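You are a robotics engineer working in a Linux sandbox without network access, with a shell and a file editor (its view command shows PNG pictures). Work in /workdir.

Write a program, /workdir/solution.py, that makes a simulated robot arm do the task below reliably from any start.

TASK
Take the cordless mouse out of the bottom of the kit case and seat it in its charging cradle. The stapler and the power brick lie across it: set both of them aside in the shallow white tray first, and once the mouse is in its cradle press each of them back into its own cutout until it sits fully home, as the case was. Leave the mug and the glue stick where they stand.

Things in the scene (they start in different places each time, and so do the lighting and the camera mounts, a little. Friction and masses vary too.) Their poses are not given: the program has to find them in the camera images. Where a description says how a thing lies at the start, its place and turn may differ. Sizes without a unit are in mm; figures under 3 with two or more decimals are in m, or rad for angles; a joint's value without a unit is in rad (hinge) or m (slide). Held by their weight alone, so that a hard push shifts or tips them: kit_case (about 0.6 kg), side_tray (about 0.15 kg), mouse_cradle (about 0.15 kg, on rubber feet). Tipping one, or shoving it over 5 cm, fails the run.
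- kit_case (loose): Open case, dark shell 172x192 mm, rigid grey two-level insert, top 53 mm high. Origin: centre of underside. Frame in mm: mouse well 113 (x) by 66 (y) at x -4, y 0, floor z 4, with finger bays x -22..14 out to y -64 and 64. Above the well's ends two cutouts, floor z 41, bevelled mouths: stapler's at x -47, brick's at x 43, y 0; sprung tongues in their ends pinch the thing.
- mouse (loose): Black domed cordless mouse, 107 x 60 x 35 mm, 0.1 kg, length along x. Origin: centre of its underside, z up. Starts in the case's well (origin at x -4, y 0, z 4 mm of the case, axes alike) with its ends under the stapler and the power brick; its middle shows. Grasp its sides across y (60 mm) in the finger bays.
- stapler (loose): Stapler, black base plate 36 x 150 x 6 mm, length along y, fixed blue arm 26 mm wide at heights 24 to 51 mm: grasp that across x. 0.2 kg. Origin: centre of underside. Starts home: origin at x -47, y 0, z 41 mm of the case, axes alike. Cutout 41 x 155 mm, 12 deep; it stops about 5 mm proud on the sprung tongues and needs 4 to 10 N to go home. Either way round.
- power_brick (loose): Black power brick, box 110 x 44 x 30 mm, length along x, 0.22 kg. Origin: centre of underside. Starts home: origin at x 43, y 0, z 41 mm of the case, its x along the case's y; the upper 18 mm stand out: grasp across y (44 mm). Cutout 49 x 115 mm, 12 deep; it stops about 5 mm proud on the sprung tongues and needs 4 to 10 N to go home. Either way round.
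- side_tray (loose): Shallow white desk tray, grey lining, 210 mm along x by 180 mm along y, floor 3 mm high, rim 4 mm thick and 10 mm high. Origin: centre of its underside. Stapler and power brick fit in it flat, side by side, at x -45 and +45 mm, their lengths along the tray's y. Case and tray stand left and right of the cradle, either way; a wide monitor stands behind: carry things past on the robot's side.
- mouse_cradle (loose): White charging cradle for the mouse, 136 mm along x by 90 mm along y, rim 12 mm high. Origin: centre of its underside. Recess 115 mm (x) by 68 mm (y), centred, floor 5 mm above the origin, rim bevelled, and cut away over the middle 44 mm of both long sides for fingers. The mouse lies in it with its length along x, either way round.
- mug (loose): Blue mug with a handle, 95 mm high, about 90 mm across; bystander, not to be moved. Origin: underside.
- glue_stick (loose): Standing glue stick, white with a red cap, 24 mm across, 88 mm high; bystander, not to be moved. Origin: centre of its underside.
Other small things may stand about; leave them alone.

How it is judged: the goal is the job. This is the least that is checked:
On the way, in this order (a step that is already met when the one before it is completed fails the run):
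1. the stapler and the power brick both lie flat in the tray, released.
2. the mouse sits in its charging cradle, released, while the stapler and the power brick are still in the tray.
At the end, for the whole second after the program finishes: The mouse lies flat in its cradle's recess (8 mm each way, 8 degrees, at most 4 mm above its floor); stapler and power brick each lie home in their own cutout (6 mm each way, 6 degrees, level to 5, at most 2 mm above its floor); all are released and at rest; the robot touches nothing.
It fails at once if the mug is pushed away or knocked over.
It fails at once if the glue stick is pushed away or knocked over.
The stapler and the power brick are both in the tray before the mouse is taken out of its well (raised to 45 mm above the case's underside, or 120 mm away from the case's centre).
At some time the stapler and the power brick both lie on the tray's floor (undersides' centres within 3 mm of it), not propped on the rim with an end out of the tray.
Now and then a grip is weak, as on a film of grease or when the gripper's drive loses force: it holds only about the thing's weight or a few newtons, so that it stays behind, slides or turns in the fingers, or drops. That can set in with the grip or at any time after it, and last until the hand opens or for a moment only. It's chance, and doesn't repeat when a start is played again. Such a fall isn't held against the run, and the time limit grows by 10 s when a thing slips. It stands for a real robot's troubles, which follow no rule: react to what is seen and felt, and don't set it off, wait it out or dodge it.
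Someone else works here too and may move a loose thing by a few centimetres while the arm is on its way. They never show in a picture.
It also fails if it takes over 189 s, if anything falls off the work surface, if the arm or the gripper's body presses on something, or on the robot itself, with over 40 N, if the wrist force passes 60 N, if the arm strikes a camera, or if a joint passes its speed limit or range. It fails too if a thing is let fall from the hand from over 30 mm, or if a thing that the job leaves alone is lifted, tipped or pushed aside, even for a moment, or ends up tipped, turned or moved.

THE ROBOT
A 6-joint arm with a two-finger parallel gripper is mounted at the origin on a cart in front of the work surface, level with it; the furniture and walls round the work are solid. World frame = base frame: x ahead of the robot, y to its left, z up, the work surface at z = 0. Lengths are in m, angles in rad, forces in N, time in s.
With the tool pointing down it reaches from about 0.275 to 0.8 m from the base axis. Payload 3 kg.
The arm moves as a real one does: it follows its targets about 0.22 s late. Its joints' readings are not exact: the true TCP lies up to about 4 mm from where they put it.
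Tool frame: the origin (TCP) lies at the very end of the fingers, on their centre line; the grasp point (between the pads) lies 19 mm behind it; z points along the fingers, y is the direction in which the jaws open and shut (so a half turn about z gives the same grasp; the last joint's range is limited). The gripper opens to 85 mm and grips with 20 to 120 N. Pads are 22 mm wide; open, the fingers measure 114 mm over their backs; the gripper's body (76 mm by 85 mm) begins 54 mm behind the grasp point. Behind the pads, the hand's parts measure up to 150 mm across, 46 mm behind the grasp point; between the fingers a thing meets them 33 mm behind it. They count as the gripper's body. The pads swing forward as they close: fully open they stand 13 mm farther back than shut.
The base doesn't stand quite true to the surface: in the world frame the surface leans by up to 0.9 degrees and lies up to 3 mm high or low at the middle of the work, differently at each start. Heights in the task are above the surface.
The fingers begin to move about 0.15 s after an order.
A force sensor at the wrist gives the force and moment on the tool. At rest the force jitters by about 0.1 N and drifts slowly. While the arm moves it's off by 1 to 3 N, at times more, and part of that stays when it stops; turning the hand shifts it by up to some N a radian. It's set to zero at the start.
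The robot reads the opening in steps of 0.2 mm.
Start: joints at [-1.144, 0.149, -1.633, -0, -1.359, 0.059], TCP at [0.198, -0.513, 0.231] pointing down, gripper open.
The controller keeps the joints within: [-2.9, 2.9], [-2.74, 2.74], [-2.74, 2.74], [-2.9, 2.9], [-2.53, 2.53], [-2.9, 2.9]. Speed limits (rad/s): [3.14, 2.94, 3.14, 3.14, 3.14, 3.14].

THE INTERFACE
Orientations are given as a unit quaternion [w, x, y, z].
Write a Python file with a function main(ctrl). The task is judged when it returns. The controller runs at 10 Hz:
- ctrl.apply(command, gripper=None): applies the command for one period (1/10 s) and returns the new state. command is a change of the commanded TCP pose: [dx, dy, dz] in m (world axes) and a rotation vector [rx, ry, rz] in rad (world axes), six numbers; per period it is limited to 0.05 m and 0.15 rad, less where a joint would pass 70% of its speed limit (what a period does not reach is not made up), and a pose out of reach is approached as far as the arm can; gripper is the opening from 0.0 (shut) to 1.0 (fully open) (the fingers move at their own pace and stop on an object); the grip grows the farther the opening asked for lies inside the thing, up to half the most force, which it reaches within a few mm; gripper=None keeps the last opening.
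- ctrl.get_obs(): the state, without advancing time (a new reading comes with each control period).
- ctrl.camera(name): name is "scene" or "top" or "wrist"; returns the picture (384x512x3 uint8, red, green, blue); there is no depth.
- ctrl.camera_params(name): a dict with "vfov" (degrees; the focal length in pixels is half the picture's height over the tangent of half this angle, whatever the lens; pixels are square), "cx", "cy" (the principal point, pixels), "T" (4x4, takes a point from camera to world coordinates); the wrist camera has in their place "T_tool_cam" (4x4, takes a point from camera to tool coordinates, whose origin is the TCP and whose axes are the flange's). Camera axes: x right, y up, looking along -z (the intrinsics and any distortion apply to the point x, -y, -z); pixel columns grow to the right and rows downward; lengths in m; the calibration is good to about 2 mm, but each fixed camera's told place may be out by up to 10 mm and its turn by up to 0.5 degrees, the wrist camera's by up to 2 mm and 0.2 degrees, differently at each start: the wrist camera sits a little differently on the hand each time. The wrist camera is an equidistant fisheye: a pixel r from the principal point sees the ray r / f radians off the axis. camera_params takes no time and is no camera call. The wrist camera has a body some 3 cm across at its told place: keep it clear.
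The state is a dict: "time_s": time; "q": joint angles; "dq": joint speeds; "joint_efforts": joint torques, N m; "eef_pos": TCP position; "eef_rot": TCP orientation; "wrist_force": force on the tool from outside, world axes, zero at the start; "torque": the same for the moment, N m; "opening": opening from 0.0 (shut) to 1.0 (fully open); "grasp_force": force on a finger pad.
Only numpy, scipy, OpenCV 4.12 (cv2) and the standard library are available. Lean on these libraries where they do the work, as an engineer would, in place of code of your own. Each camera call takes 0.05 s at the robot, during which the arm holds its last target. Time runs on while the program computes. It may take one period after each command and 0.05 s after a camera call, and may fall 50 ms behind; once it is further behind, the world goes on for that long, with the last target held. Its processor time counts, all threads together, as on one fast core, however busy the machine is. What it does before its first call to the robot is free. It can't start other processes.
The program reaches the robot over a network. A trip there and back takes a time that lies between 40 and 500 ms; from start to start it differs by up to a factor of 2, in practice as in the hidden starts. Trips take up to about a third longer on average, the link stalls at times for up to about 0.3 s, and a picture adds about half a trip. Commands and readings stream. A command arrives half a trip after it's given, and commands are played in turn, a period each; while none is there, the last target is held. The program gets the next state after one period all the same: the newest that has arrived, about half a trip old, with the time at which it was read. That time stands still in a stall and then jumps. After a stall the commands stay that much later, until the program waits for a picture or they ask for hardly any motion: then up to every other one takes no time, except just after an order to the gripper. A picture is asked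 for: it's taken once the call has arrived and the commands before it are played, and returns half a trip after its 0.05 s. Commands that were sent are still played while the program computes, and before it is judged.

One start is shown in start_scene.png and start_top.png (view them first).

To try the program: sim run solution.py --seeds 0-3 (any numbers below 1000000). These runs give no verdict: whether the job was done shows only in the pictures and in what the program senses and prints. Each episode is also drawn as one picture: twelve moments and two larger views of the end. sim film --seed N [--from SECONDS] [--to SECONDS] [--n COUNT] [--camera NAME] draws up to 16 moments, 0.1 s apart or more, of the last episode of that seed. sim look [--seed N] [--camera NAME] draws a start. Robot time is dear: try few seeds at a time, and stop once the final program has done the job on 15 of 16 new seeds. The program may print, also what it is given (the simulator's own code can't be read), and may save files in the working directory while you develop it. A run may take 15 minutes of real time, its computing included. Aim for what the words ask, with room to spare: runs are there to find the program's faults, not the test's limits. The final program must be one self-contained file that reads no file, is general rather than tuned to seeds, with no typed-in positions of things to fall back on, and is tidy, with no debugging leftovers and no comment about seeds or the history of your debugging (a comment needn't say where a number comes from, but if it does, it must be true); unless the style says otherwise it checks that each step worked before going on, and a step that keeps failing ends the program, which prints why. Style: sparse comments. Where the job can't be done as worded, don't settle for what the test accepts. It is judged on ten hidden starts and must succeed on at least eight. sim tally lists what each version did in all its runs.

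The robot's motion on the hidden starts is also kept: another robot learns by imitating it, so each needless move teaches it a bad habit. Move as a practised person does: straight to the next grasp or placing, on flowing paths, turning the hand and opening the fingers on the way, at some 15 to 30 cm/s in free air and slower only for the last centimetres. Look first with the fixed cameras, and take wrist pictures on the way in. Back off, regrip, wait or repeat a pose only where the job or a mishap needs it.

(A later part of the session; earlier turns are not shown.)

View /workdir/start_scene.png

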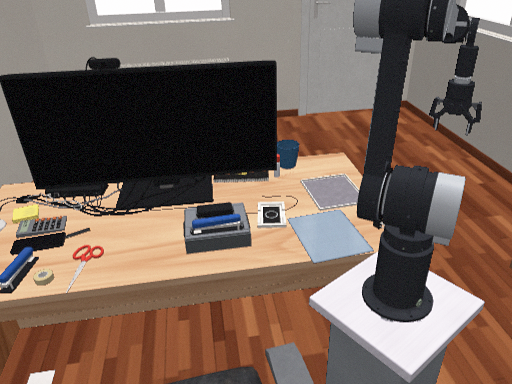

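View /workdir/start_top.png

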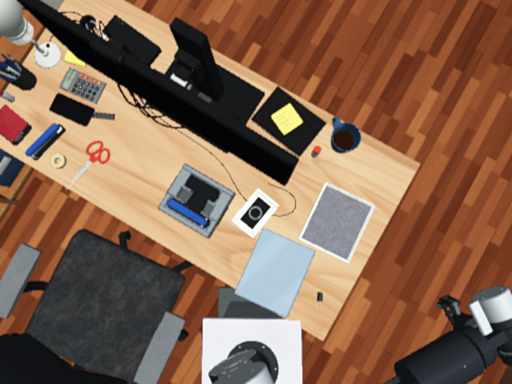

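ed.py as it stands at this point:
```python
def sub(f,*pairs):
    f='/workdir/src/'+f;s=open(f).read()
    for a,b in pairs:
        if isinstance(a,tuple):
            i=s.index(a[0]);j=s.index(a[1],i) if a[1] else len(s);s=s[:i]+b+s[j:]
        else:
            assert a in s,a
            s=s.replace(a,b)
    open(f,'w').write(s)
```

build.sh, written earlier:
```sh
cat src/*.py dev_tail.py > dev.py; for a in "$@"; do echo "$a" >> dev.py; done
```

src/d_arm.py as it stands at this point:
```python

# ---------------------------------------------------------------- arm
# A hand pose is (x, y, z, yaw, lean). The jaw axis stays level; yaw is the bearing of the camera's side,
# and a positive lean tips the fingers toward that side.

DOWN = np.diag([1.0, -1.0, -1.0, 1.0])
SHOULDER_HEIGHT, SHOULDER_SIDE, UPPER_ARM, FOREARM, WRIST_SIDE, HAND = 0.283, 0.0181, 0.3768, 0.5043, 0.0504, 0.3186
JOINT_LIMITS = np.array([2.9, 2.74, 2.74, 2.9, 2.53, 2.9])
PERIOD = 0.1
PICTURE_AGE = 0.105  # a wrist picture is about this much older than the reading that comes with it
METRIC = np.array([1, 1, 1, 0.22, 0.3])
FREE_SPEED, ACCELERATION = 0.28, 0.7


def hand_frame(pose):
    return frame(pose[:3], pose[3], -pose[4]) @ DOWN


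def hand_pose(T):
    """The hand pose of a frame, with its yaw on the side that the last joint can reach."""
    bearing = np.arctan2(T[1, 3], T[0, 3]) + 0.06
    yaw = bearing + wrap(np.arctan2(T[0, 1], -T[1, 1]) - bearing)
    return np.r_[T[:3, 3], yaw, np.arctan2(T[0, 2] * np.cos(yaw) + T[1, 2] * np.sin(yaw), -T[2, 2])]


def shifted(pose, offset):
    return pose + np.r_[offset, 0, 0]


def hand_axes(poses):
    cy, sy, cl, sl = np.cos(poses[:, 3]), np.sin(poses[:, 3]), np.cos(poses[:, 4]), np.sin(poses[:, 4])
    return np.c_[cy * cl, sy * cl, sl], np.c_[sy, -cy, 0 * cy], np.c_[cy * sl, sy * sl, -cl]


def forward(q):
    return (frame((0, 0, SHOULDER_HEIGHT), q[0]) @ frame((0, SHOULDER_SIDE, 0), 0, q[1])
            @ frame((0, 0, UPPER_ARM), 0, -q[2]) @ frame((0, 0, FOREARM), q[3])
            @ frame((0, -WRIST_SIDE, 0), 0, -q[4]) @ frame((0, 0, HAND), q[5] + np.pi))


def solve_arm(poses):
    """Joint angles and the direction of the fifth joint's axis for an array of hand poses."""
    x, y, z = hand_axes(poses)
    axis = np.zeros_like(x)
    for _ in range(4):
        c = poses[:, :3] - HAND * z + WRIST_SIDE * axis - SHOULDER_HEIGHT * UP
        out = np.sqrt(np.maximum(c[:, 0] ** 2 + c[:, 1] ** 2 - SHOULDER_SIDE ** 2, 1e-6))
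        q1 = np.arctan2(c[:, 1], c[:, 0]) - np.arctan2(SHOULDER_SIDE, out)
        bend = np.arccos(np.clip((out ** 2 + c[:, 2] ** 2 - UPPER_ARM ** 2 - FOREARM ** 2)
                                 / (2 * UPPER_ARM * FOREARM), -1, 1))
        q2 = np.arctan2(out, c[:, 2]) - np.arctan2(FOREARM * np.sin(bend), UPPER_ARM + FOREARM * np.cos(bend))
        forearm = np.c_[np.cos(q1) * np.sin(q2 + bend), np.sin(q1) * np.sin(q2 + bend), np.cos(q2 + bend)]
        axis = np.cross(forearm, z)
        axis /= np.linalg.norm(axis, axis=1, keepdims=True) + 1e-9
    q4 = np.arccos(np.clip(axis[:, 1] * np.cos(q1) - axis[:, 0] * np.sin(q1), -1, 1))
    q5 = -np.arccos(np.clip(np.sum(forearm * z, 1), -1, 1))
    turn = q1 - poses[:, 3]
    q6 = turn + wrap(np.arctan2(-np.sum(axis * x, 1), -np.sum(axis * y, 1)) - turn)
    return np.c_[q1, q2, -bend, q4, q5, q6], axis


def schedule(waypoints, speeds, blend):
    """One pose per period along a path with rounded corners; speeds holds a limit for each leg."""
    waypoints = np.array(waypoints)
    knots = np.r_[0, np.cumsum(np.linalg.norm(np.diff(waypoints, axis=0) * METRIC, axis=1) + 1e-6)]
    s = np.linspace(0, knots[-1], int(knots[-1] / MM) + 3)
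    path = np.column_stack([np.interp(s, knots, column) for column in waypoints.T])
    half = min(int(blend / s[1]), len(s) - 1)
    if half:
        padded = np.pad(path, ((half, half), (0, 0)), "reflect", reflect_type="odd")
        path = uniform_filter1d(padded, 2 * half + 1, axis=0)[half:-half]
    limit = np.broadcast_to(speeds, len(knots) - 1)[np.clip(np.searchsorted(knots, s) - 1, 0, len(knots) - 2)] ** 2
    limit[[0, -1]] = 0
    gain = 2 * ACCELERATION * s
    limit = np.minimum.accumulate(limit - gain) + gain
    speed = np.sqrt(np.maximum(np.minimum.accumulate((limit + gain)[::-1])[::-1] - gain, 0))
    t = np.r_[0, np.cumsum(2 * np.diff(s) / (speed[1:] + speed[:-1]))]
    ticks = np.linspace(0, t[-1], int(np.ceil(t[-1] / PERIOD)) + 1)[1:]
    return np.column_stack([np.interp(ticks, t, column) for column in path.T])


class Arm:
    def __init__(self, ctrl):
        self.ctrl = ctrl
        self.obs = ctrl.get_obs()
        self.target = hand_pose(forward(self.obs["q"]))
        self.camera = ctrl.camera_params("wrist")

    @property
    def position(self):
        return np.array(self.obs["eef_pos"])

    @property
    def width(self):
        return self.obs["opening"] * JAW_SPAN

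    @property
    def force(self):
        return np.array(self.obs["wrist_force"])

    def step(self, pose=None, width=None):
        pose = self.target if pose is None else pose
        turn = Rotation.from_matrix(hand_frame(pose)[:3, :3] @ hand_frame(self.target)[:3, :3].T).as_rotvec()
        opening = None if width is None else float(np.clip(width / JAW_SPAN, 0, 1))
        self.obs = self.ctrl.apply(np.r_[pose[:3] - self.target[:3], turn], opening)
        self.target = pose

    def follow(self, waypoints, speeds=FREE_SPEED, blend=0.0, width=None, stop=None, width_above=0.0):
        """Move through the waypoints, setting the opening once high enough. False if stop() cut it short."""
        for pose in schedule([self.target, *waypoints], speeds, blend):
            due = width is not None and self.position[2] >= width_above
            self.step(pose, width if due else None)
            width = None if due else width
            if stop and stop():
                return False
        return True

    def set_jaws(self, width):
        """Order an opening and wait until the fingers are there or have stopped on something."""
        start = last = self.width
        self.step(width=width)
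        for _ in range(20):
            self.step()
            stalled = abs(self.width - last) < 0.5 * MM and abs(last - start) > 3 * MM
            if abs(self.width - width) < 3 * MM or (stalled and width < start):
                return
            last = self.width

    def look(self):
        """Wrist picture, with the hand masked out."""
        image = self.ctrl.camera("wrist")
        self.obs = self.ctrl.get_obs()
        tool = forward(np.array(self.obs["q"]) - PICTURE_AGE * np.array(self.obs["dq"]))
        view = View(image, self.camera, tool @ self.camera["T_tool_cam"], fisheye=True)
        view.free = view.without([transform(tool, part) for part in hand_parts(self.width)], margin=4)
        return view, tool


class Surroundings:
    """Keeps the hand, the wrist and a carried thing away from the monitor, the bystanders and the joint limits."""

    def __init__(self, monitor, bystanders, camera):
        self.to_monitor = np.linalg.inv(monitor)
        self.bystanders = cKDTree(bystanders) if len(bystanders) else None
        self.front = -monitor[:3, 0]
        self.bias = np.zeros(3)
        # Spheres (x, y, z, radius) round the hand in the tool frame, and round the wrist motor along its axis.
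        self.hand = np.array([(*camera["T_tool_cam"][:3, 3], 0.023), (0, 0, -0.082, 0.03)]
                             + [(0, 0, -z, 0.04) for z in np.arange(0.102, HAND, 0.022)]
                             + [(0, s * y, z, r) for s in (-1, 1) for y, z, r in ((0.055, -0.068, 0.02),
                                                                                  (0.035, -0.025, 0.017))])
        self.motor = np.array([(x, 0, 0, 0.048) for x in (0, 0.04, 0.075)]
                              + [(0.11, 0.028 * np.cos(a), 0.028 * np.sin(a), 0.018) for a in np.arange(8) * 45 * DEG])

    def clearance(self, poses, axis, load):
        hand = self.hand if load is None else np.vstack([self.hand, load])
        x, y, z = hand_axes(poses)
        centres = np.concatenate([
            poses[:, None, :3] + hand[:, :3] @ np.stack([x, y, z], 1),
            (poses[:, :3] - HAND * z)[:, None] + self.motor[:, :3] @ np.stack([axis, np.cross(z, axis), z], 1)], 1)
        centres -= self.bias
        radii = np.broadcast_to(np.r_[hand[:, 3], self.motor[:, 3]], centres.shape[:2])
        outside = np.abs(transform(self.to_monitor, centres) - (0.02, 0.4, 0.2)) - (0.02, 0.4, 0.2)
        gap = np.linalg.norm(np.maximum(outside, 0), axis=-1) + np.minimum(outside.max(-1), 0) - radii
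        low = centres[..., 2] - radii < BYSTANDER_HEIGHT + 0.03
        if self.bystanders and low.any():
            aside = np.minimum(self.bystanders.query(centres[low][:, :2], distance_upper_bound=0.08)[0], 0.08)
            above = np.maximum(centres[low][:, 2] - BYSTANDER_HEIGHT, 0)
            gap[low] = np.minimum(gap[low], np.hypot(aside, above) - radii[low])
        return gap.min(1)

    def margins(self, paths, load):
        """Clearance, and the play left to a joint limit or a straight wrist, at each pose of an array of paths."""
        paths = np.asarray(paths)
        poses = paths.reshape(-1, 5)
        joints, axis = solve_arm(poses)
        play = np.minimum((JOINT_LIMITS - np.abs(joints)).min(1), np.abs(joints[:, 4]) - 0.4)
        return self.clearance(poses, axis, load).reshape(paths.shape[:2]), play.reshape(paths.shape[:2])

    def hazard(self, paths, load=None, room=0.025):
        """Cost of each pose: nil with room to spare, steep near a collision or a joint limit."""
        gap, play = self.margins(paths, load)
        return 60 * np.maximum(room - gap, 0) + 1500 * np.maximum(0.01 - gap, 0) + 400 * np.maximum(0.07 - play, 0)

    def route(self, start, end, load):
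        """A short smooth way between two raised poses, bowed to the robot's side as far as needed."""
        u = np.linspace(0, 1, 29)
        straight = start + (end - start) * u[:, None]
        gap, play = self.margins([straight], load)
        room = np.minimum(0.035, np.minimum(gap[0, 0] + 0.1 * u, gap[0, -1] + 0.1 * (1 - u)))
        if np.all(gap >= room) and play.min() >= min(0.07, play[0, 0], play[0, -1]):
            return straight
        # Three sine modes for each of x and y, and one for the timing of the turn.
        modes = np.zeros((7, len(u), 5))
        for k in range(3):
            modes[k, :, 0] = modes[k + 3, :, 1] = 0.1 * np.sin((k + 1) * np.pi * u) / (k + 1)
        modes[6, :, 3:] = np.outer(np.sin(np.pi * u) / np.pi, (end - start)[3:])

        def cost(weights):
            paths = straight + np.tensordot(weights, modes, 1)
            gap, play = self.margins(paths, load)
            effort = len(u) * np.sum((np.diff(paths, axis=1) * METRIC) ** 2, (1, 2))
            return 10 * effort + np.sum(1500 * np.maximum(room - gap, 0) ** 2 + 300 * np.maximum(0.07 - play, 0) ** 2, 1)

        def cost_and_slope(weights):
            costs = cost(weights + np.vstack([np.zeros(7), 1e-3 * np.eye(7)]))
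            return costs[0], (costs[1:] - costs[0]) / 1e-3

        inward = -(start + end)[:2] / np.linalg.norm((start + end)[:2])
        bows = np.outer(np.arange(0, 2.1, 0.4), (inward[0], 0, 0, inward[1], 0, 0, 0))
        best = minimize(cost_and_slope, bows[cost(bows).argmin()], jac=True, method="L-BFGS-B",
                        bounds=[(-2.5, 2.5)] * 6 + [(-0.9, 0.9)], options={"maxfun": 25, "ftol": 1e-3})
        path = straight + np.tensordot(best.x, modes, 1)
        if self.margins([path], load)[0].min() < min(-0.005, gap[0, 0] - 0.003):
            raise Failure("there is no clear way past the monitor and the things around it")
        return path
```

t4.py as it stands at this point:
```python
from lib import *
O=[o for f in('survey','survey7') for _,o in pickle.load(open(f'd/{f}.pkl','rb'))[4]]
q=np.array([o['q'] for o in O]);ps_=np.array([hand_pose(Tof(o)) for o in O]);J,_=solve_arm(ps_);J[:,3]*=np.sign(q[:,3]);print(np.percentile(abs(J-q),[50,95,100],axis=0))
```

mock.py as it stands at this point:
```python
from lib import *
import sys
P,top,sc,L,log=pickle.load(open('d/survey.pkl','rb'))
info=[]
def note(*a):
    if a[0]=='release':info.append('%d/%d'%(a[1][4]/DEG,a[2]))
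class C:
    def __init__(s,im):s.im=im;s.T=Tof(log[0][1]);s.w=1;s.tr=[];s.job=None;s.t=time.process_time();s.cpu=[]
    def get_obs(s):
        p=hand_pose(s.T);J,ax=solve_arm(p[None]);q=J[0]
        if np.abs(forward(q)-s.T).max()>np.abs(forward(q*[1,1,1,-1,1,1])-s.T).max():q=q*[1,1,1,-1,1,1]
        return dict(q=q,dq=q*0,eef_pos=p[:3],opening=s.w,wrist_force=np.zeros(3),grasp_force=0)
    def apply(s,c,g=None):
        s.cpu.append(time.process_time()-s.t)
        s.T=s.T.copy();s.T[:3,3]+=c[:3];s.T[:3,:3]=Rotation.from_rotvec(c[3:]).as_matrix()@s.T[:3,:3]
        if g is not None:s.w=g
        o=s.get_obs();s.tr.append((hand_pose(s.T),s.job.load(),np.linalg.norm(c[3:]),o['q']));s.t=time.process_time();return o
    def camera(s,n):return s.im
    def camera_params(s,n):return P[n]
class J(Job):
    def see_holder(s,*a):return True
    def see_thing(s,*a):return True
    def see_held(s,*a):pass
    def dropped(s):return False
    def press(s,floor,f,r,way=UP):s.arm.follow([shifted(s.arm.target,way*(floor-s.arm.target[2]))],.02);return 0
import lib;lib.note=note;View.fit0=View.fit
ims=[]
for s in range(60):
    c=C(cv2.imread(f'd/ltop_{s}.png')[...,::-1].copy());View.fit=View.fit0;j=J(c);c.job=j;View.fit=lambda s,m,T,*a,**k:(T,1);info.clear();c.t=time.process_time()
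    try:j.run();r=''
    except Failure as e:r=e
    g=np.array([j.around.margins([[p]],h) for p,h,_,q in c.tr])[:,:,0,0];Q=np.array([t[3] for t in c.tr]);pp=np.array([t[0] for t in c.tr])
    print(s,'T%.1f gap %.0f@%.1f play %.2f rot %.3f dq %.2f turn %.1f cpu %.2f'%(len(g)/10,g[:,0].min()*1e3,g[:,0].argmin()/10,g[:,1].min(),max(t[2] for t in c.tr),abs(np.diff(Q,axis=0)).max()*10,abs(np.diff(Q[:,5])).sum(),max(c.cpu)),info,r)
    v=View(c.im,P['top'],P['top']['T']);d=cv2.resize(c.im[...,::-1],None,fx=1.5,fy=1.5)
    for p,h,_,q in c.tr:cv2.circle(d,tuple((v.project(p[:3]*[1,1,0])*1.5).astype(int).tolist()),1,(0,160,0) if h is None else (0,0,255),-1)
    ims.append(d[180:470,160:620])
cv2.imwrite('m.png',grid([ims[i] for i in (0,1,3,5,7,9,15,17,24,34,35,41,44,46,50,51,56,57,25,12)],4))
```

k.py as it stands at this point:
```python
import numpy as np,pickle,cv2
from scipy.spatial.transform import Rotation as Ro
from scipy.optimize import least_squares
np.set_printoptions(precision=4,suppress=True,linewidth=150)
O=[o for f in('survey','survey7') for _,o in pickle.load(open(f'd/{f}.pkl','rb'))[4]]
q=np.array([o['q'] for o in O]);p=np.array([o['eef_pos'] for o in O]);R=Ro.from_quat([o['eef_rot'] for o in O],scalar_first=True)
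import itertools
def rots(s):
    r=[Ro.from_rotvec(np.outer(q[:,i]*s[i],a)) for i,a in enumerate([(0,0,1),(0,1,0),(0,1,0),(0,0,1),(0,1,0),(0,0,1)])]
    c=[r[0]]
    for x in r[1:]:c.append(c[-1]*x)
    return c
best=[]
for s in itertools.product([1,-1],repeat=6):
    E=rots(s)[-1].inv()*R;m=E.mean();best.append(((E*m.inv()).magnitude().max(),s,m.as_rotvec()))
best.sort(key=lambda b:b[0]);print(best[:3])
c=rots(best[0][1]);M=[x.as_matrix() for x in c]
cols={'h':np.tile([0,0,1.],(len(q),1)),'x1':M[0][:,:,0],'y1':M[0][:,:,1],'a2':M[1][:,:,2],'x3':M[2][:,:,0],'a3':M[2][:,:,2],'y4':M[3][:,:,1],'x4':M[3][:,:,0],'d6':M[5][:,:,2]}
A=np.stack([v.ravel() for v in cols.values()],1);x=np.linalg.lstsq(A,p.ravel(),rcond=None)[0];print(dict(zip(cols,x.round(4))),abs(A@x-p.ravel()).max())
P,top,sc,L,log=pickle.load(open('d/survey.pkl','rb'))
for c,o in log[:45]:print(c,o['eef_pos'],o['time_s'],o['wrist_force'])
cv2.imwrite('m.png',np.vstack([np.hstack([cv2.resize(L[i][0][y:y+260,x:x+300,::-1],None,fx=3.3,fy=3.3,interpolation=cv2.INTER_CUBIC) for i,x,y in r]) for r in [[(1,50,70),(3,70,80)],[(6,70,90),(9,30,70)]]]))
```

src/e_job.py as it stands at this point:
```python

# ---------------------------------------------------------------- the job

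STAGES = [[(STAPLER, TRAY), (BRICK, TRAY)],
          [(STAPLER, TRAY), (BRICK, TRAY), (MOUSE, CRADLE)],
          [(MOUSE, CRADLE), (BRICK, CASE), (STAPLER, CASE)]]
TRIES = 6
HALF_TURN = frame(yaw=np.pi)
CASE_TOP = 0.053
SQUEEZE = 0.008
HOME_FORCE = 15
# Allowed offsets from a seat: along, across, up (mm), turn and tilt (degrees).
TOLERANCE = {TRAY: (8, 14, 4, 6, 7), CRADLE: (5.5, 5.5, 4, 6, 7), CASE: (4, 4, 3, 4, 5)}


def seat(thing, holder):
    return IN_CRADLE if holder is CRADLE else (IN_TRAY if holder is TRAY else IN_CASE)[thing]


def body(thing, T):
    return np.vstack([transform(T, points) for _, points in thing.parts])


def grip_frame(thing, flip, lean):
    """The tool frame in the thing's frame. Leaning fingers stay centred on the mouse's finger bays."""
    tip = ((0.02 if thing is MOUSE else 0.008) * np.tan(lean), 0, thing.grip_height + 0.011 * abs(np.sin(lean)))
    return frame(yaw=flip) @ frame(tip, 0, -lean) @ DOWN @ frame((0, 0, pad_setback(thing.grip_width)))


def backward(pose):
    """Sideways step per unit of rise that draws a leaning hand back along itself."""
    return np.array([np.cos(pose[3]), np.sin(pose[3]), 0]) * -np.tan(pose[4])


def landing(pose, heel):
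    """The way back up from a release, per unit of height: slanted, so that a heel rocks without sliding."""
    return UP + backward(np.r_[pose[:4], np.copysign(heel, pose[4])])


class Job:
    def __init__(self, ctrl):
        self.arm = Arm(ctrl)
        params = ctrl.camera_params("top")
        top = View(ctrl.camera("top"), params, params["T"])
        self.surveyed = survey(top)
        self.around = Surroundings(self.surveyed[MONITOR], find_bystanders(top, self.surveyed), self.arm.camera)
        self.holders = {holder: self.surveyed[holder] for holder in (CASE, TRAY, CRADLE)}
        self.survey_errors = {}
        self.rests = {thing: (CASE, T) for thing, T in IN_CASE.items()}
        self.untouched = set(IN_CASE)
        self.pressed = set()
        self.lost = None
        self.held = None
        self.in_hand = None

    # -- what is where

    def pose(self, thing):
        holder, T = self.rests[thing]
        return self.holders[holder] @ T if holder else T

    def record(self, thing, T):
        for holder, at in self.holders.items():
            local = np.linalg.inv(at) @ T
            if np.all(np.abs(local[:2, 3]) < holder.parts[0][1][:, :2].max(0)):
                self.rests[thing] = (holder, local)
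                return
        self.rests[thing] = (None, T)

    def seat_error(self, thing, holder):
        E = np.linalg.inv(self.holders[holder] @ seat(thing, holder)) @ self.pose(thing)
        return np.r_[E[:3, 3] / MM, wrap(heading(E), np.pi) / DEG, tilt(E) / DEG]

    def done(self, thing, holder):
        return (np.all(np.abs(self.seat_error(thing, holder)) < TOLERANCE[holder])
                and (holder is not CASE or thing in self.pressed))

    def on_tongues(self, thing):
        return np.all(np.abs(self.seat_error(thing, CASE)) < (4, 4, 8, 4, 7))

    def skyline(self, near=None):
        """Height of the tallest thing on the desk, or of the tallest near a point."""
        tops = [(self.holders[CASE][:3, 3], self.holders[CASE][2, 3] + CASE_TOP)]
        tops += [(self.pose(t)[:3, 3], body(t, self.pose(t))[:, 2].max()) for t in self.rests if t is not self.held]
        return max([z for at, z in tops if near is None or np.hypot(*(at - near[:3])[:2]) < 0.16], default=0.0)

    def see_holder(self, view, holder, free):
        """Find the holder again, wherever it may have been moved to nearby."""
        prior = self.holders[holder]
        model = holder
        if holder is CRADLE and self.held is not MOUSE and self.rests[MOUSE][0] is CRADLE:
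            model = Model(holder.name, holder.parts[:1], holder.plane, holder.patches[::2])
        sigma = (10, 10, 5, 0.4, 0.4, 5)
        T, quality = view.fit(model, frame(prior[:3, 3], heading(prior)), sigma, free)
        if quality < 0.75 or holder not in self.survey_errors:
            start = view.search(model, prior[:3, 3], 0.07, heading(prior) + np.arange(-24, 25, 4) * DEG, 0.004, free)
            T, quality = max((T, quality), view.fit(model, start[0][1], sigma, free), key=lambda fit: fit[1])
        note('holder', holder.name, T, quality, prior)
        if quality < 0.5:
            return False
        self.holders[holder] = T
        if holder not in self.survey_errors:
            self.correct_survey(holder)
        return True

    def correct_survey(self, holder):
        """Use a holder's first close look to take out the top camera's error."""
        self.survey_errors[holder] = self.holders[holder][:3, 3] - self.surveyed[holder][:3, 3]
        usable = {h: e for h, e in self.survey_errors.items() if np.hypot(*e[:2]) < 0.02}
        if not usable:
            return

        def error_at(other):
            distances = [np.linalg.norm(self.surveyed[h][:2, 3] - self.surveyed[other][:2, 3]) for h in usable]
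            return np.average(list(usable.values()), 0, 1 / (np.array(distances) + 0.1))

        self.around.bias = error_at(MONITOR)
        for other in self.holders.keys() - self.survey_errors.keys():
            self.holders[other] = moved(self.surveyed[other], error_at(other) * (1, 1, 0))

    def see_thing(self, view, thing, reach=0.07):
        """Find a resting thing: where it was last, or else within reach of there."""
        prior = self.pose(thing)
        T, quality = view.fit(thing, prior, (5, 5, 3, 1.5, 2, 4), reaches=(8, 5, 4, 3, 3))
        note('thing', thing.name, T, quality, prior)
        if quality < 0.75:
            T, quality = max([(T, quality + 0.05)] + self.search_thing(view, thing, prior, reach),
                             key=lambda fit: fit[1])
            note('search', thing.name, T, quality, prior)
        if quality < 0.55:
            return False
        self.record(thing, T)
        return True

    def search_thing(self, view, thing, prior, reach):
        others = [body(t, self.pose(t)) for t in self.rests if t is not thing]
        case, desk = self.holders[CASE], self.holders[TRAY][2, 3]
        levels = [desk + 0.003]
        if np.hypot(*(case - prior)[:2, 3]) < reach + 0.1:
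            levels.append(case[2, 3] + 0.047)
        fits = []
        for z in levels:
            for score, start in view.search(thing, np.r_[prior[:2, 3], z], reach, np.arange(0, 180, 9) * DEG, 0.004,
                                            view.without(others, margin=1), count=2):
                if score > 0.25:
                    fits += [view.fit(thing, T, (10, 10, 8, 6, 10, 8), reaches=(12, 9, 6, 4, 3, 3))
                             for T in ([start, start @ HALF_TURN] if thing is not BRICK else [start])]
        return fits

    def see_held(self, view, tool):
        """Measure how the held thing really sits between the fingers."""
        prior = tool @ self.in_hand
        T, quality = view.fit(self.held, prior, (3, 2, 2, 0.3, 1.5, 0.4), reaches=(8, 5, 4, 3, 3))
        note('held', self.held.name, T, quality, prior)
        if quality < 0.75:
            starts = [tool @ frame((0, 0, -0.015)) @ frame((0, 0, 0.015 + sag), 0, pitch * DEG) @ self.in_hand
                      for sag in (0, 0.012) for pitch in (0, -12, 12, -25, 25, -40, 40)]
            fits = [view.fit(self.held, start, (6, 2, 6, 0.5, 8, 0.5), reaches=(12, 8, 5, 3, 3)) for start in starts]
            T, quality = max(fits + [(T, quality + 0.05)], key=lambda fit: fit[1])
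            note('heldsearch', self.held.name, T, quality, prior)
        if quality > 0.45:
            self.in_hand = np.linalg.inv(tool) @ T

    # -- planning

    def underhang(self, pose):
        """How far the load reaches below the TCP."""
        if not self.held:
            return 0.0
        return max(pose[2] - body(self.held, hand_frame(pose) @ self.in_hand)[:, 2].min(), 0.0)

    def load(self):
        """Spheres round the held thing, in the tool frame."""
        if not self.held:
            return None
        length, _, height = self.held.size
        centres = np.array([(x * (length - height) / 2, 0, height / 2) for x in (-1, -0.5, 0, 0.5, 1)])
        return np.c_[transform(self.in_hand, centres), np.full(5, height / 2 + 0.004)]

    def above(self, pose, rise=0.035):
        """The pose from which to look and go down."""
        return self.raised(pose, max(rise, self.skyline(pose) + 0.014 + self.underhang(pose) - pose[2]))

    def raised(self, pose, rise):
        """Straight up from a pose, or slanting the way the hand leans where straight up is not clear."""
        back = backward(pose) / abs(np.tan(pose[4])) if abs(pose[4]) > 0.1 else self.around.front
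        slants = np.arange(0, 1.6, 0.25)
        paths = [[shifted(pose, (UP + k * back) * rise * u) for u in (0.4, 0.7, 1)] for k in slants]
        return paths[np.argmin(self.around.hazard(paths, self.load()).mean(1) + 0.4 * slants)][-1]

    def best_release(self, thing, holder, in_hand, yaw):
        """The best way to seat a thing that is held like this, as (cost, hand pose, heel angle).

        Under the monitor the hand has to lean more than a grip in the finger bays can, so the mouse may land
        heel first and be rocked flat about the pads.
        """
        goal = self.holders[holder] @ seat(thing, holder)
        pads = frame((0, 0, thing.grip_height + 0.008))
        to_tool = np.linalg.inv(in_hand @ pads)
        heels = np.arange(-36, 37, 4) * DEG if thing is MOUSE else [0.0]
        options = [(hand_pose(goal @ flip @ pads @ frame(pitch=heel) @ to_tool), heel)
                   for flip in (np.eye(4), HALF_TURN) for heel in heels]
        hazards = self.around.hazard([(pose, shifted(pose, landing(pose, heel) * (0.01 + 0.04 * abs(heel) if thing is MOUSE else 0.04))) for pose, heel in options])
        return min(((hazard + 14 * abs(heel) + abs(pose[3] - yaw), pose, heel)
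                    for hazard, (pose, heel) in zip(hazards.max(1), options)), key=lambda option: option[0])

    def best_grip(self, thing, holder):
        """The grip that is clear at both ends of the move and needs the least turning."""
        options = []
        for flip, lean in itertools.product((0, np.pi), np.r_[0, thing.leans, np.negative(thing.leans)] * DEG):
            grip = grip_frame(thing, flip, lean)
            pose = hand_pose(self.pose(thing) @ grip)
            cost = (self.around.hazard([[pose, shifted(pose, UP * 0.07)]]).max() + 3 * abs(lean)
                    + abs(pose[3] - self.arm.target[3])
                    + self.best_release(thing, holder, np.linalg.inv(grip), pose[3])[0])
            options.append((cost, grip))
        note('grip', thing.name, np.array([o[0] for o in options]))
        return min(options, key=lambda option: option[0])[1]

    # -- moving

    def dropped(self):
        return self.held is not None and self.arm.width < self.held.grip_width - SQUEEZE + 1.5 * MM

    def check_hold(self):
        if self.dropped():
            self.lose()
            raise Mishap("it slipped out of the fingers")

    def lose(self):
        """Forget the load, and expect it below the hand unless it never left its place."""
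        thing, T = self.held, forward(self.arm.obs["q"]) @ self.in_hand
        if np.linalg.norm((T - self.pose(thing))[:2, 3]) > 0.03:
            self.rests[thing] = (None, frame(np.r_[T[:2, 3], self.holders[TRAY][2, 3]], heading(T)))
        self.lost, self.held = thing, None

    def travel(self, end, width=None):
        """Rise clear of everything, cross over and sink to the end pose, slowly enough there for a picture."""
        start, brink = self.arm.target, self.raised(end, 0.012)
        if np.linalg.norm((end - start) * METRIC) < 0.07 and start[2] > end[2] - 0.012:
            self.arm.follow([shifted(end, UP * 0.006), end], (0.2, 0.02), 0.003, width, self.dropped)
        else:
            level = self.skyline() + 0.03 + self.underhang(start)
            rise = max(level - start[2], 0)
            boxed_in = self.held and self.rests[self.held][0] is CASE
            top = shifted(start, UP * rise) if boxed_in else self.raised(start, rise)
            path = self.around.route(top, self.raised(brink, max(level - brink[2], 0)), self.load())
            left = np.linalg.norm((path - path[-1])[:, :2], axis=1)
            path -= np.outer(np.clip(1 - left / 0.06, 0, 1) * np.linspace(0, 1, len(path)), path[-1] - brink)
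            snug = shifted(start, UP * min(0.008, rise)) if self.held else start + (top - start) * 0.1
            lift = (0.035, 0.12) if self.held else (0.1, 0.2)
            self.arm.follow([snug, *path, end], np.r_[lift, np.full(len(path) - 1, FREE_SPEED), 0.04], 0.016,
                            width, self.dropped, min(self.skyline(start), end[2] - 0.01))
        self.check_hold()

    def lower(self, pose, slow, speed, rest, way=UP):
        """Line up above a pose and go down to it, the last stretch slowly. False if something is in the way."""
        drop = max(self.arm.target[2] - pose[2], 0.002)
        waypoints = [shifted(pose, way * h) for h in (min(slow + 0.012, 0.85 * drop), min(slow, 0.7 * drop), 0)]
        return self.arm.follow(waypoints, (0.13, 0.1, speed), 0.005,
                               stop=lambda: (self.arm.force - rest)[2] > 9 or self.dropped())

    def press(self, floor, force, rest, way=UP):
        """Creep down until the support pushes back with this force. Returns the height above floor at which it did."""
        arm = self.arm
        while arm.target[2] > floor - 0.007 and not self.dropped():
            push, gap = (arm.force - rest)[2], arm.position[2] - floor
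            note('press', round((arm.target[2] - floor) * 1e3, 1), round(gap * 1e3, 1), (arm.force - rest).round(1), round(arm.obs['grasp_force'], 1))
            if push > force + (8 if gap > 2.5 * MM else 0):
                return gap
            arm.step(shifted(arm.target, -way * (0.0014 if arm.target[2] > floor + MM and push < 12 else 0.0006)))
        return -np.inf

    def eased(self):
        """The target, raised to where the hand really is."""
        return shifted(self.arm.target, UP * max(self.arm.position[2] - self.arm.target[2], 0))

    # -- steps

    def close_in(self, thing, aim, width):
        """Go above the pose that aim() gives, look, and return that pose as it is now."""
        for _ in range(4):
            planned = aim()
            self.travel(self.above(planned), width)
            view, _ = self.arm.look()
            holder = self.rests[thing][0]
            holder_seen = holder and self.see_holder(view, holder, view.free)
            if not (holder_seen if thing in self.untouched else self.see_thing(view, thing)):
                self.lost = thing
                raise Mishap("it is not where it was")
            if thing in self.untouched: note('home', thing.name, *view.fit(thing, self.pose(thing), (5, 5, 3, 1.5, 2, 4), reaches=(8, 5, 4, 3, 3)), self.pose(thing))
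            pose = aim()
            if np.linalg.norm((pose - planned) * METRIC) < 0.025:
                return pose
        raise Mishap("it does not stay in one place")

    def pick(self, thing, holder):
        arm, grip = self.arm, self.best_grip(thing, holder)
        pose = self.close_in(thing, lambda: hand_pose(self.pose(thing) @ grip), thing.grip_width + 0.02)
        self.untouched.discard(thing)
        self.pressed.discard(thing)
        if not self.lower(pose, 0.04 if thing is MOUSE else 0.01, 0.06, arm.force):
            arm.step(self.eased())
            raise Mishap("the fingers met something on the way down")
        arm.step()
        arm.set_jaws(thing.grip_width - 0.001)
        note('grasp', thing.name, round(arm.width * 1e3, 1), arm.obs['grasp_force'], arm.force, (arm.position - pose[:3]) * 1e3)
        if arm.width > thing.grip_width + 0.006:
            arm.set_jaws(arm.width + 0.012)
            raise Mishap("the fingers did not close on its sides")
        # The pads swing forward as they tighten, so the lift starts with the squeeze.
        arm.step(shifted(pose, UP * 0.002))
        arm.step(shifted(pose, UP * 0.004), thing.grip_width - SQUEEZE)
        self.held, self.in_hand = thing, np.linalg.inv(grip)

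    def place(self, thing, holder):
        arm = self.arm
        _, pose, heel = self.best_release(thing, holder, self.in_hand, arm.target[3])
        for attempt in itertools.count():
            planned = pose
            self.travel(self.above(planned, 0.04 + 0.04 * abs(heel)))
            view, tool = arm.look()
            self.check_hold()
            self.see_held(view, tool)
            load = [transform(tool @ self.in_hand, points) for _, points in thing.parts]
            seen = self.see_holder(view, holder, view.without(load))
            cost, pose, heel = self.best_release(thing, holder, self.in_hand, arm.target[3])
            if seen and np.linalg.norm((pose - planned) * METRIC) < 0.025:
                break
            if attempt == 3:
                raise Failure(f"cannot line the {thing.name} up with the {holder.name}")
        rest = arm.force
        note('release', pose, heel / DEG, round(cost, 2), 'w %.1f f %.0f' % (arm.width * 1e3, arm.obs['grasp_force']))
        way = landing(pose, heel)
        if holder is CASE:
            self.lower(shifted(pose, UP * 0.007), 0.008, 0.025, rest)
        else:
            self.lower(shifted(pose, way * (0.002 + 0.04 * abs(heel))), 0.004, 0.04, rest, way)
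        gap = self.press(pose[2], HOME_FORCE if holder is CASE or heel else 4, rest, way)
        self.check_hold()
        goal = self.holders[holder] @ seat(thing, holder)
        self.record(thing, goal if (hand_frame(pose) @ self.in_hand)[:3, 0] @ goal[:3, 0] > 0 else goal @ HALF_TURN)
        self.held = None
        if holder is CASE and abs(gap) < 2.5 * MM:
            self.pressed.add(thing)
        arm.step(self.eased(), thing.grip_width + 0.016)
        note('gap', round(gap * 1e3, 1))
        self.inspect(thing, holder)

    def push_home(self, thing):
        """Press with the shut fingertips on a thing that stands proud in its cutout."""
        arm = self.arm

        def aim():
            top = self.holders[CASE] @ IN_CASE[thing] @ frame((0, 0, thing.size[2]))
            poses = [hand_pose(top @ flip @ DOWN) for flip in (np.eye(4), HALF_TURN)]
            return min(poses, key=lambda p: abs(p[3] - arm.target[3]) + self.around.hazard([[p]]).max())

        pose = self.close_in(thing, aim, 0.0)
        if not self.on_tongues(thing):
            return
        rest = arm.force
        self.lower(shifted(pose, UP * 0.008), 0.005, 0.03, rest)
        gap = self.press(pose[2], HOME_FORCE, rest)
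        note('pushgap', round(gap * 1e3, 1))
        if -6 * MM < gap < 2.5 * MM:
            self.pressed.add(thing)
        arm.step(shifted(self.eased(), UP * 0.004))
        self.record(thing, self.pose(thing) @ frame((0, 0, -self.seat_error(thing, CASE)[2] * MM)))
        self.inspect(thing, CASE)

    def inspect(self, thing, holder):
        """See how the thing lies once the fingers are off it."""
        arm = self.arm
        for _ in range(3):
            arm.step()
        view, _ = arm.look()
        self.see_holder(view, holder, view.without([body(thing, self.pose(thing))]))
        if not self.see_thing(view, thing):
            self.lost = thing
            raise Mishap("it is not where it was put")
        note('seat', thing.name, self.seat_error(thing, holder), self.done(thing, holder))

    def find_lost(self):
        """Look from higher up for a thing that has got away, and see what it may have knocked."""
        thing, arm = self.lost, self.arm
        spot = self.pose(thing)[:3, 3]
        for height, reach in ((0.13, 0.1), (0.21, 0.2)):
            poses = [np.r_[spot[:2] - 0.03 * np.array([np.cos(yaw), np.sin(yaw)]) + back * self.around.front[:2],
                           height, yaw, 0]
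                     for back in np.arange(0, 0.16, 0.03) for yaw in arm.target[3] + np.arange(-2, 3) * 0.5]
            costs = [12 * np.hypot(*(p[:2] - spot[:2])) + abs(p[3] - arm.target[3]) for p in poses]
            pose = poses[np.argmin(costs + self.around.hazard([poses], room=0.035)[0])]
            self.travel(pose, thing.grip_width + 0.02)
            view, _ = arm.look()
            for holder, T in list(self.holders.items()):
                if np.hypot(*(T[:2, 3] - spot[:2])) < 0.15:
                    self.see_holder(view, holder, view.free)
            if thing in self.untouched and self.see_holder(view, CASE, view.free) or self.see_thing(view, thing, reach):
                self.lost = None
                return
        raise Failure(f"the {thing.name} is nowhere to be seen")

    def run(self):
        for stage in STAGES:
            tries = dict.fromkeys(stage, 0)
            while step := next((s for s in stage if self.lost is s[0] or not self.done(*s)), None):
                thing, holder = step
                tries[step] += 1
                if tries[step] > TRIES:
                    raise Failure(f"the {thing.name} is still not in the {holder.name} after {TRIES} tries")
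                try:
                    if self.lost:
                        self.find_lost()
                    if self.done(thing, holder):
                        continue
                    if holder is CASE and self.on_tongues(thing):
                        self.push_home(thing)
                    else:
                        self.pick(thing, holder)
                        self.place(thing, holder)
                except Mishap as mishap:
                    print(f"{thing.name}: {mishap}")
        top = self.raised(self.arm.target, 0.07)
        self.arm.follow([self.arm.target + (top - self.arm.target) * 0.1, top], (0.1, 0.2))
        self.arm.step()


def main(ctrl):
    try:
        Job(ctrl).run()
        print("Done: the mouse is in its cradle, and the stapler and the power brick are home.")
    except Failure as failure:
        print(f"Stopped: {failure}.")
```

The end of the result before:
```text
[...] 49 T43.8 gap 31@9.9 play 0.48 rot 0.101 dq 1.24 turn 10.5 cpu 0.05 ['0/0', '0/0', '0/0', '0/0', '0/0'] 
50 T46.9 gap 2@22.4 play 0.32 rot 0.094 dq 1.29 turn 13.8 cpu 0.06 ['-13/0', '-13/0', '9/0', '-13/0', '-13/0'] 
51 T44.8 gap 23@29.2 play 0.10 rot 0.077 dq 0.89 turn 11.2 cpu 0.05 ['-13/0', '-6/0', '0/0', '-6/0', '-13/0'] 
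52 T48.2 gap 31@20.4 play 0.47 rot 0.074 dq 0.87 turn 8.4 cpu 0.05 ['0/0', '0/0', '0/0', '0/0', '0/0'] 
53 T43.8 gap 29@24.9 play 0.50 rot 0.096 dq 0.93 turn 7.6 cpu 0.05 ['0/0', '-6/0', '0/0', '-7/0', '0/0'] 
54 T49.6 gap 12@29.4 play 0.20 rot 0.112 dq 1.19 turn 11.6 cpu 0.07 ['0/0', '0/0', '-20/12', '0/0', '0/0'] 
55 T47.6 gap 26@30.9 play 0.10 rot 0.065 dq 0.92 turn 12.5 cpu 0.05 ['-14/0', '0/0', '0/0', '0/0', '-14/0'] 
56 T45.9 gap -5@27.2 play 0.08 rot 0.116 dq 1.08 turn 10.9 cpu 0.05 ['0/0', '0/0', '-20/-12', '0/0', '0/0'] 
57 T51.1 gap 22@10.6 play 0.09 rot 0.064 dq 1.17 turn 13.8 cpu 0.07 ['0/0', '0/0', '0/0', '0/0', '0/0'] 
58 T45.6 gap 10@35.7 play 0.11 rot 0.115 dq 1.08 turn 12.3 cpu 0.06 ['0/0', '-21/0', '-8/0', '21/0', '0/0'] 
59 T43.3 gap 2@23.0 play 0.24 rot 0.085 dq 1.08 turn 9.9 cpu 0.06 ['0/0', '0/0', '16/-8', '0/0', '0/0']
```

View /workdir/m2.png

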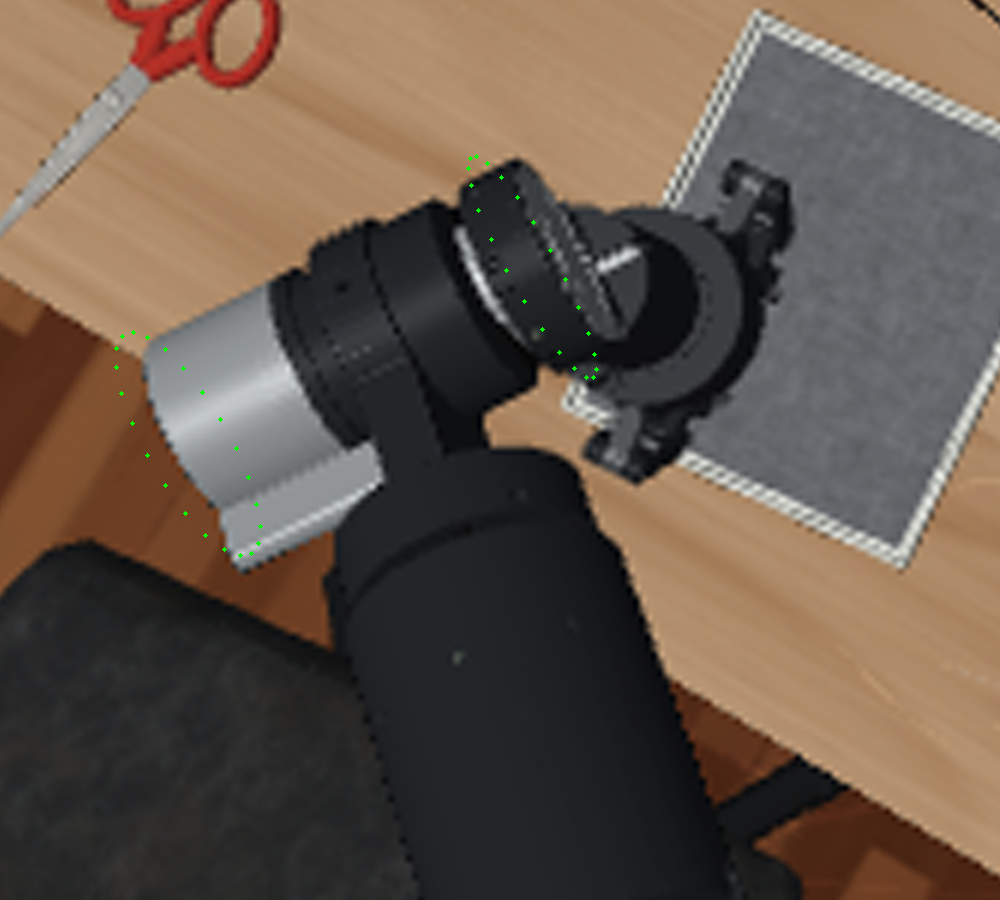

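```bash
cd /workdir; python3 - <<'E'
from ed import sub
sub('d_arm.py',
("    q4 = np.arccos(np.clip(axis[:, 1] * np.cos(q1) - axis[:, 0] * np.sin(q1), -1, 1))\n",
"    side = np.c_[-np.sin(q1), np.cos(q1), 0 * q1]\n    q4 = np.arctan2(np.sum(np.cross(side, axis) * forearm, 1), np.sum(side * axis, 1))\n"),
("    for _ in range(4):\n        c = poses","    for _ in range(6):\n        c = poses"),
("np.abs(joints[:, 4]) - 0.4)","np.abs(joints[:, 4]) - 0.2)"),
("    limit[[0, -1]] = 0\n","    joint_rate = np.abs(np.gradient(solve_arm(path)[0], s, axis=0)).max(1)\n    limit = np.minimum(limit, (JOINT_SPEED / (joint_rate + 1e-6)) ** 2)\n    limit[[0, -1]] = 0\n"),
("FREE_SPEED, ACCELERATION = 0.28, 0.7","FREE_SPEED, ACCELERATION, JOINT_SPEED = 0.28, 0.7, 1.5"))
E
sed -i 's/;J\[:,3\]\*=np.sign(q\[:,3\])//' t4.py; python3 t4.py; sed -i 's/^for s in range(60):/for s in (eval(sys.argv[1]) if len(sys.argv)>1 else range(60)):/; s/^cv2.imwrite/if len(ims)==60:cv2.imwrite/; s/info,r)/info,"q5 %.2f"%abs(Q[:,4]).min(),r)/' mock.py; OMP_NUM_THREADS=1 python3 mock.py 5,7,12,17,19,20,24,26,35,54,56,59,46,50,15
```

```text
[[0.0004 0.0005 0.0006 0.0006 0.0008 0.0005]
 [0.0103 0.0148 0.012  0.0157 0.0122 0.014 ]
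 [0.0493 0.0242 0.0257 0.0801 0.0311 0.0675]]
5 T46.7 gap 12@36.6 play 0.30 rot 0.114 dq 0.99 turn 12.1 cpu 0.07 ['0/0', '0/0', '-16/-8', '0/0', '0/0'] q5 0.61 
7 T48.4 gap 11@28.7 play 0.23 rot 0.108 dq 1.01 turn 13.1 cpu 0.07 ['0/0', '0/0', '-20/-12', '0/0', '0/0'] q5 0.59 
12 T43.6 gap 9@23.5 play 0.10 rot 0.099 dq 1.10 turn 9.3 cpu 0.08 ['0/0', '0/0', '40/-32', '0/0', '0/0'] q5 0.58 
17 T49.3 gap 10@29.6 play 0.09 rot 0.116 dq 1.48 turn 13.1 cpu 0.07 ['0/0', '0/0', '-27/28', '0/0', '0/0'] q5 0.29 
19 T46.5 gap 11@27.6 play 0.11 rot 0.122 dq 1.24 turn 13.7 cpu 0.07 ['-7/0', '0/0', '-28/20', '0/0', '0/0'] q5 0.43 
20 T49.9 gap 4@39.1 play 0.44 rot 0.110 dq 1.16 turn 12.9 cpu 0.08 ['0/0', '6/0', '-16/-8', '-6/0', '0/0'] q5 0.65 
24 T50.3 gap 9@30.0 play 0.08 rot 0.112 dq 1.05 turn 12.6 cpu 0.08 ['0/0', '7/0', '-28/-20', '-7/0', '0/0'] q5 0.28 
26 T47.9 gap 7@26.0 play 0.13 rot 0.097 dq 1.47 turn 12.2 cpu 0.08 ['0/0', '0/0', '44/-36', '0/0', '0/0'] q5 0.44 
35 T47.1 gap 5@28.3 play 0.08 rot 0.115 dq 1.08 turn 11.1 cpu 0.07 ['-6/0', '-6/0', '-28/-20', '7/0', '7/0'] q5 0.28 
54 T49.6 gap 12@29.4 play 0.23 rot 0.112 dq 1.19 turn 11.6 cpu 0.07 ['0/0', '0/0', '-20/12', '0/0', '0/0'] q5 0.60 
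56 T46.2 gap 7@27.5 play 0.08 rot 0.116 dq 1.08 turn 10.7 cpu 0.06 ['0/0', '0/0', '-28/-20', '0/0', '0/0'] q5 0.28 
59 T43.3 gap 2@23.0 play 0.28 rot 0.085 dq 1.08 turn 9.9 cpu 0.06 ['0/0', '0/0', '16/-8', '0/0', '0/0'] q5 0.64 
46 T43.1 gap 2@21.7 play 0.53 rot 0.108 dq 1.27 turn 10.4 cpu 0.06 ['-7/0', '-7/0', '9/0', '6/0', '6/0'] q5 0.73 
50 T46.9 gap 2@22.4 play 0.32 rot 0.094 dq 1.29 turn 13.8 cpu 0.07 ['-13/0', '-13/0', '9/0', '-13/0', '-13/0'] q5 0.75 
15 T47.6 gap 4@24.3 play 0.29 rot 0.095 dq 1.05 turn 10.3 cpu 0.07 ['-14/0', '-7/0', '-8/0', '6/0', '13/0'] q5 0.80
```

```bash
cd /workdir; sed -i 's/hazard + 14 \* abs(heel)/hazard + 10 * abs(heel) + 20 * heel ** 2/' src/e_job.py; sh build.sh VERBOSE=True; sim run dev.py --seeds 7
```

```text
seed 7: stopped at 36.18 s: the arm or the gripper's body pressed on something with over 40 N (gripper body/arm wrist3 on monitor_c2) (36.18 s, 0.58 s of it while the program computed)
  peaks (forces smoothed over 0.04 s; joint_speed as a share of its limit): {'wrist_N': 45.41, 'joint_speed': 0.32}
  printed:
    0.0 grip stapler [1.337 1.983 5.212 5.578 5.945 1.704 2.07  2.437 2.803 2.388 2.754 3.121 3.487 3.854 3.033 5.679 6.046 6.412]
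    4.0 p1 holder kit case [578.4 157.3 2.0 | -38.9 0.2 0.4] q0.83 d [-2.3 2.0 2.0 | -0.1 0.2 0.4]
    4.0 p1 home stapler [541.5 186.7 43.1 | -128.9 0.7 -0.7] q0.98 d [-0.0 -0.3 -0.0 | 0.1 0.3 -0.5]
    5.3 grasp stapler 24.2 0.8934984152438119 [-1.272  0.685  1.386] [ 0.207 -0.14   1.216]
    8.8 p2 held stapler [511.4 -290.3 52.6 | -112.2 0.5 -0.1] q0.89 d [0.2 0.2 0.2 | 0.1 0.4 -0.1]
    8.8 p2 holder tray [554.8 -310.9 -3.0 | -22.1 0.0 0.4] q1.00 d [0.1 -0.6 -3.0 | 0.1 0.0 0.4]
    8.8 release [ 0.513 -0.294  0.019 -1.957 -0.   ] 0.0 0.0 w 22.4 f 59
    9.6 press 2.0 20.6 [0.4 1.4 0.7] 59.4
    9.7 press 0.6 11.7 [-0.4  1.2  0.1] 59.4
    9.8 press 0.0 6.4 [-0.1  0.5 -0.3] 59.4
    9.9 press -0.6 3.5 [0.1 0.8 0.2] 59.4
    10.0 press -1.2 2.1 [0.  0.3 0.7] 59.4
    10.1 press -1.8 1.1 [-0.1  0.7  0.6] 59.5
    10.2 press -2.4 0.6 [-2.5  1.2 10.6] 60.9
    10.3 gap 0.6
    10.6 p3 holder tray [554.7 -310.6 -3.2 | -22.1 -0.0 0.3] q0.99 d [-0.2 0.2 -0.1 | 0.0 -0.0 -0.2]
    10.6 p3 thing stapler [513.5 -294.2 -2.2 | -112.1 0.8 -0.9] q0.92 d [0.3 0.6 -2.0 | -0.1 0.6 -0.9]
    10.6 seat stapler [ 0.306  0.65  -2.016 -0.062  1.047] True
    10.6 grip power brick [ 1.881  3.841  6.299 10.288 11.902  1.814  2.127  2.443  2.762  4.438  4.37   4.684  5.     5.319  6.398  8.856 12.256 13.87 ]
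    13.7 p4 holder kit case [575.3 156.4 0.6 | -38.4 -0.3 0.6] q0.87 d [-1.8 -2.7 -1.4 | 0.5 -0.5 0.2]
    13.7 p4 home power brick [608.9 128.5 44.4 | -128.4 0.4 -0.5] q0.82 d [0.5 0.8 2.7 | -0.0 -0.2 -0.8]
    15.1 grasp power brick 43.4 18.366293013095856 [-2.065 -3.377 10.086] [0.332 0.156 1.314]
    18.4 p5 held power brick [594.4 -324.9 71.3 | -112.1 -0.0 0.2] q1.00 d [1.1 0.5 1.0 | 0.0 -0.3 -0.0]
    18.4 p5 holder tray [555.0 -310.6 -1.8 | -22.1 0.2 0.6] q0.94 d [0.3 0.1 1.3 | -0.1 0.2 0.3]
    18.4 release [ 0.597 -0.325  0.014 -1.957 -0.139] 0.0 0.0 w 42.3 f 62
    19.3 press 2.0 20.4 [-0.4 -0.6  0.1] 62.2
    19.4 press 0.6 12.1 [-0.4 -0.5 -0.2] 62.2
    19.5 press 0.0 6.4 [-0.7  0.7 -0.1] 62.2
    19.6 press -0.6 3.6 [-0.2  0.4  0.5] 62.2
    19.7 press -1.2 2.2 [-0.1  0.3  0.7] 62.2
    19.8 press -1.8 1.2 [-0.4  0.1  0.6] 62.2
    19.9 press -2.4 0.3 [-0.2  0.4  0.8] 62.2
    20.0 press -3.0 -0.2 [-2.   1.7  9.9] 63.2
    20.1 gap -0.2
    20.4 p6 holder tray [554.9 -310.2 -2.9 | -22.0 0.1 0.7] q1.00 d [-0.3 0.3 -1.0 | 0.1 -0.1 0.1]
    20.4 p6 thing power brick [597.0 -327.7 0.5 | -112.2 0.7 -0.0] q0.98 d [0.4 0.5 0.5 | -0.2 -0.0 0.1]
    20.4 seat power brick [ 0.426  0.549  0.488 -0.169  0.124] True
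    20.4 grip mouse [12.755 12.219 10.459 12.755 16.095  9.893]
    25.8 p7 holder kit case [570.4 155.3 1.4 | -38.6 -0.2 0.1] q0.99 d [-3.2 -3.9 0.9 | -0.3 0.1 -0.5]
    25.8 p7 home mouse [569.1 155.0 0.4 | -39.7 0.7 -0.0] q0.58 d [3.2 -1.0 -4.9 | -1.1 0.9 -0.1]
    27.5 grasp mouse 57.3 3.6422268152546167 [-1.626 -0.61   3.868] [ 0.124 -0.122  1.041]
    30.1 p8 held mouse [520.0 -57.0 62.2 | -37.5 -13.7 0.2] q0.65 d [1.1 -0.9 -4.1 | 0.1 2.3 0.0]
    30.1 p8 heldsearch mouse [520.0 -57.0 62.2 | -37.5 -13.7 0.2] q0.70 d [1.1 -0.9 -4.1 | 0.1 2.3 0.0]
    30.1 p8 holder cradle [555.6 -86.9 1.6 | -38.4 0.0 -0.0] q0.96 d [-1.2 -0.1 1.6 | -0.8 0.0 -0.0]
    30.1 release [ 0.559 -0.089  0.017  2.47  -0.407] -12.0 3.6 w 53.8 f 63
    31.1 press 10.4 23.4 [ 0.4 -0.7  0.5] 62.6
    31.2 press 9.0 17.0 [-0.6  0.  -0.2] 62.6
    31.4 press 7.6 12.5 [-0.1  0.  -0.5] 62.6
    31.4 press 6.2 10.9 [-0.3  0.5 -0.3] 62.6
    31.6 press 4.8 9.5 [-0.1  0.4 -0.4] 62.6
    31.7 press 3.4 8.0 [-0.4  0.3  0.1] 62.6
    31.8 press 2.0 6.7 [-0.3  0.2 -0.2] 62.6
    31.9 press 0.6 5.3 [-0.6 -0.   1.7] 63.1
    32.0 press -0.0 4.0 [-0.7 -0.5  4. ] 63.5
    32.0 press -0.6 3.0 [-0.8 -1.   6.1] 63.8
    32.1 press -1.2 2.0 [-0.7 -1.6  7. ] 63.9
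    32.3 press -1.8 1.3 [-0.9 -1.8  8.1] 63.9
    32.4 press -2.4 0.8 [-1.2 -2.   8.8] 63.9
    32.5 press -3.0 0.2 [-1.2 -2.1  9.3] 63.9
    32.5 press -3.6 -0.4 [-0.8 -1.8  8.5] 64.4
    32.6 press -4.2 -0.9 [-1.  -2.   9.7] 64.4
    32.7 press -4.8 -1.4 [-1.2 -2.3 10. ] 64.4
    32.9 press -5.4 -2.1 [ 0.2 -1.8  8.2] 62.4
    33.0 press -6.0 -2.7 [ 0.7 -2.   8.9] 62.4
    33.1 press -6.6 -3.3 [ 0.9 -2.   9.7] 62.4
    33.2 gap -inf
    33.5 p9 holder cradle [555.9 -86.9 0.7 | -37.9 0.1 0.1] q0.83 d [0.3 0.2 -1.0 | 0.5 0.0 0.2]
    33.5 p9 thing mouse [558.6 -89.6 1.5 | -40.1 1.1 0.4] q0.68 d [3.8 -0.5 -4.2 | -2.3 1.1 0.3]
    33.5 p9 search mouse [558.6 -89.6 1.5 | -40.1 1.1 0.4] q0.73 d [3.8 -0.5 -4.2 | -2.3 1.1 0.3]
    33.5 seat mouse [ 3.768 -0.467 -4.161 -2.26   1.135] False
    33.5 grip mouse [ 93.173  55.052 129.314  86.89  128.972  46.435]
    35.2 p10 holder cradle [555.9 -86.9 1.1 | -38.0 0.2 0.1] q0.85 d [-0.0 0.0 0.4 | -0.1 0.1 -0.1]
    35.2 p10 thing mouse [559.5 -89.7 -1.0 | -38.7 2.5 0.5] q0.68 d [0.8 0.4 -3.0 | 1.6 1.2 0.1]
    35.2 p10 search mouse [559.5 -89.7 -1.0 | -38.7 2.5 0.5] q0.73 d [0.8 0.4 -3.0 | 1.6 1.2 0.1]
    d/run_2620e584.pkl
seed 7 drawn, picture: /workdir/pics/film_6_7.png
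1 run
```

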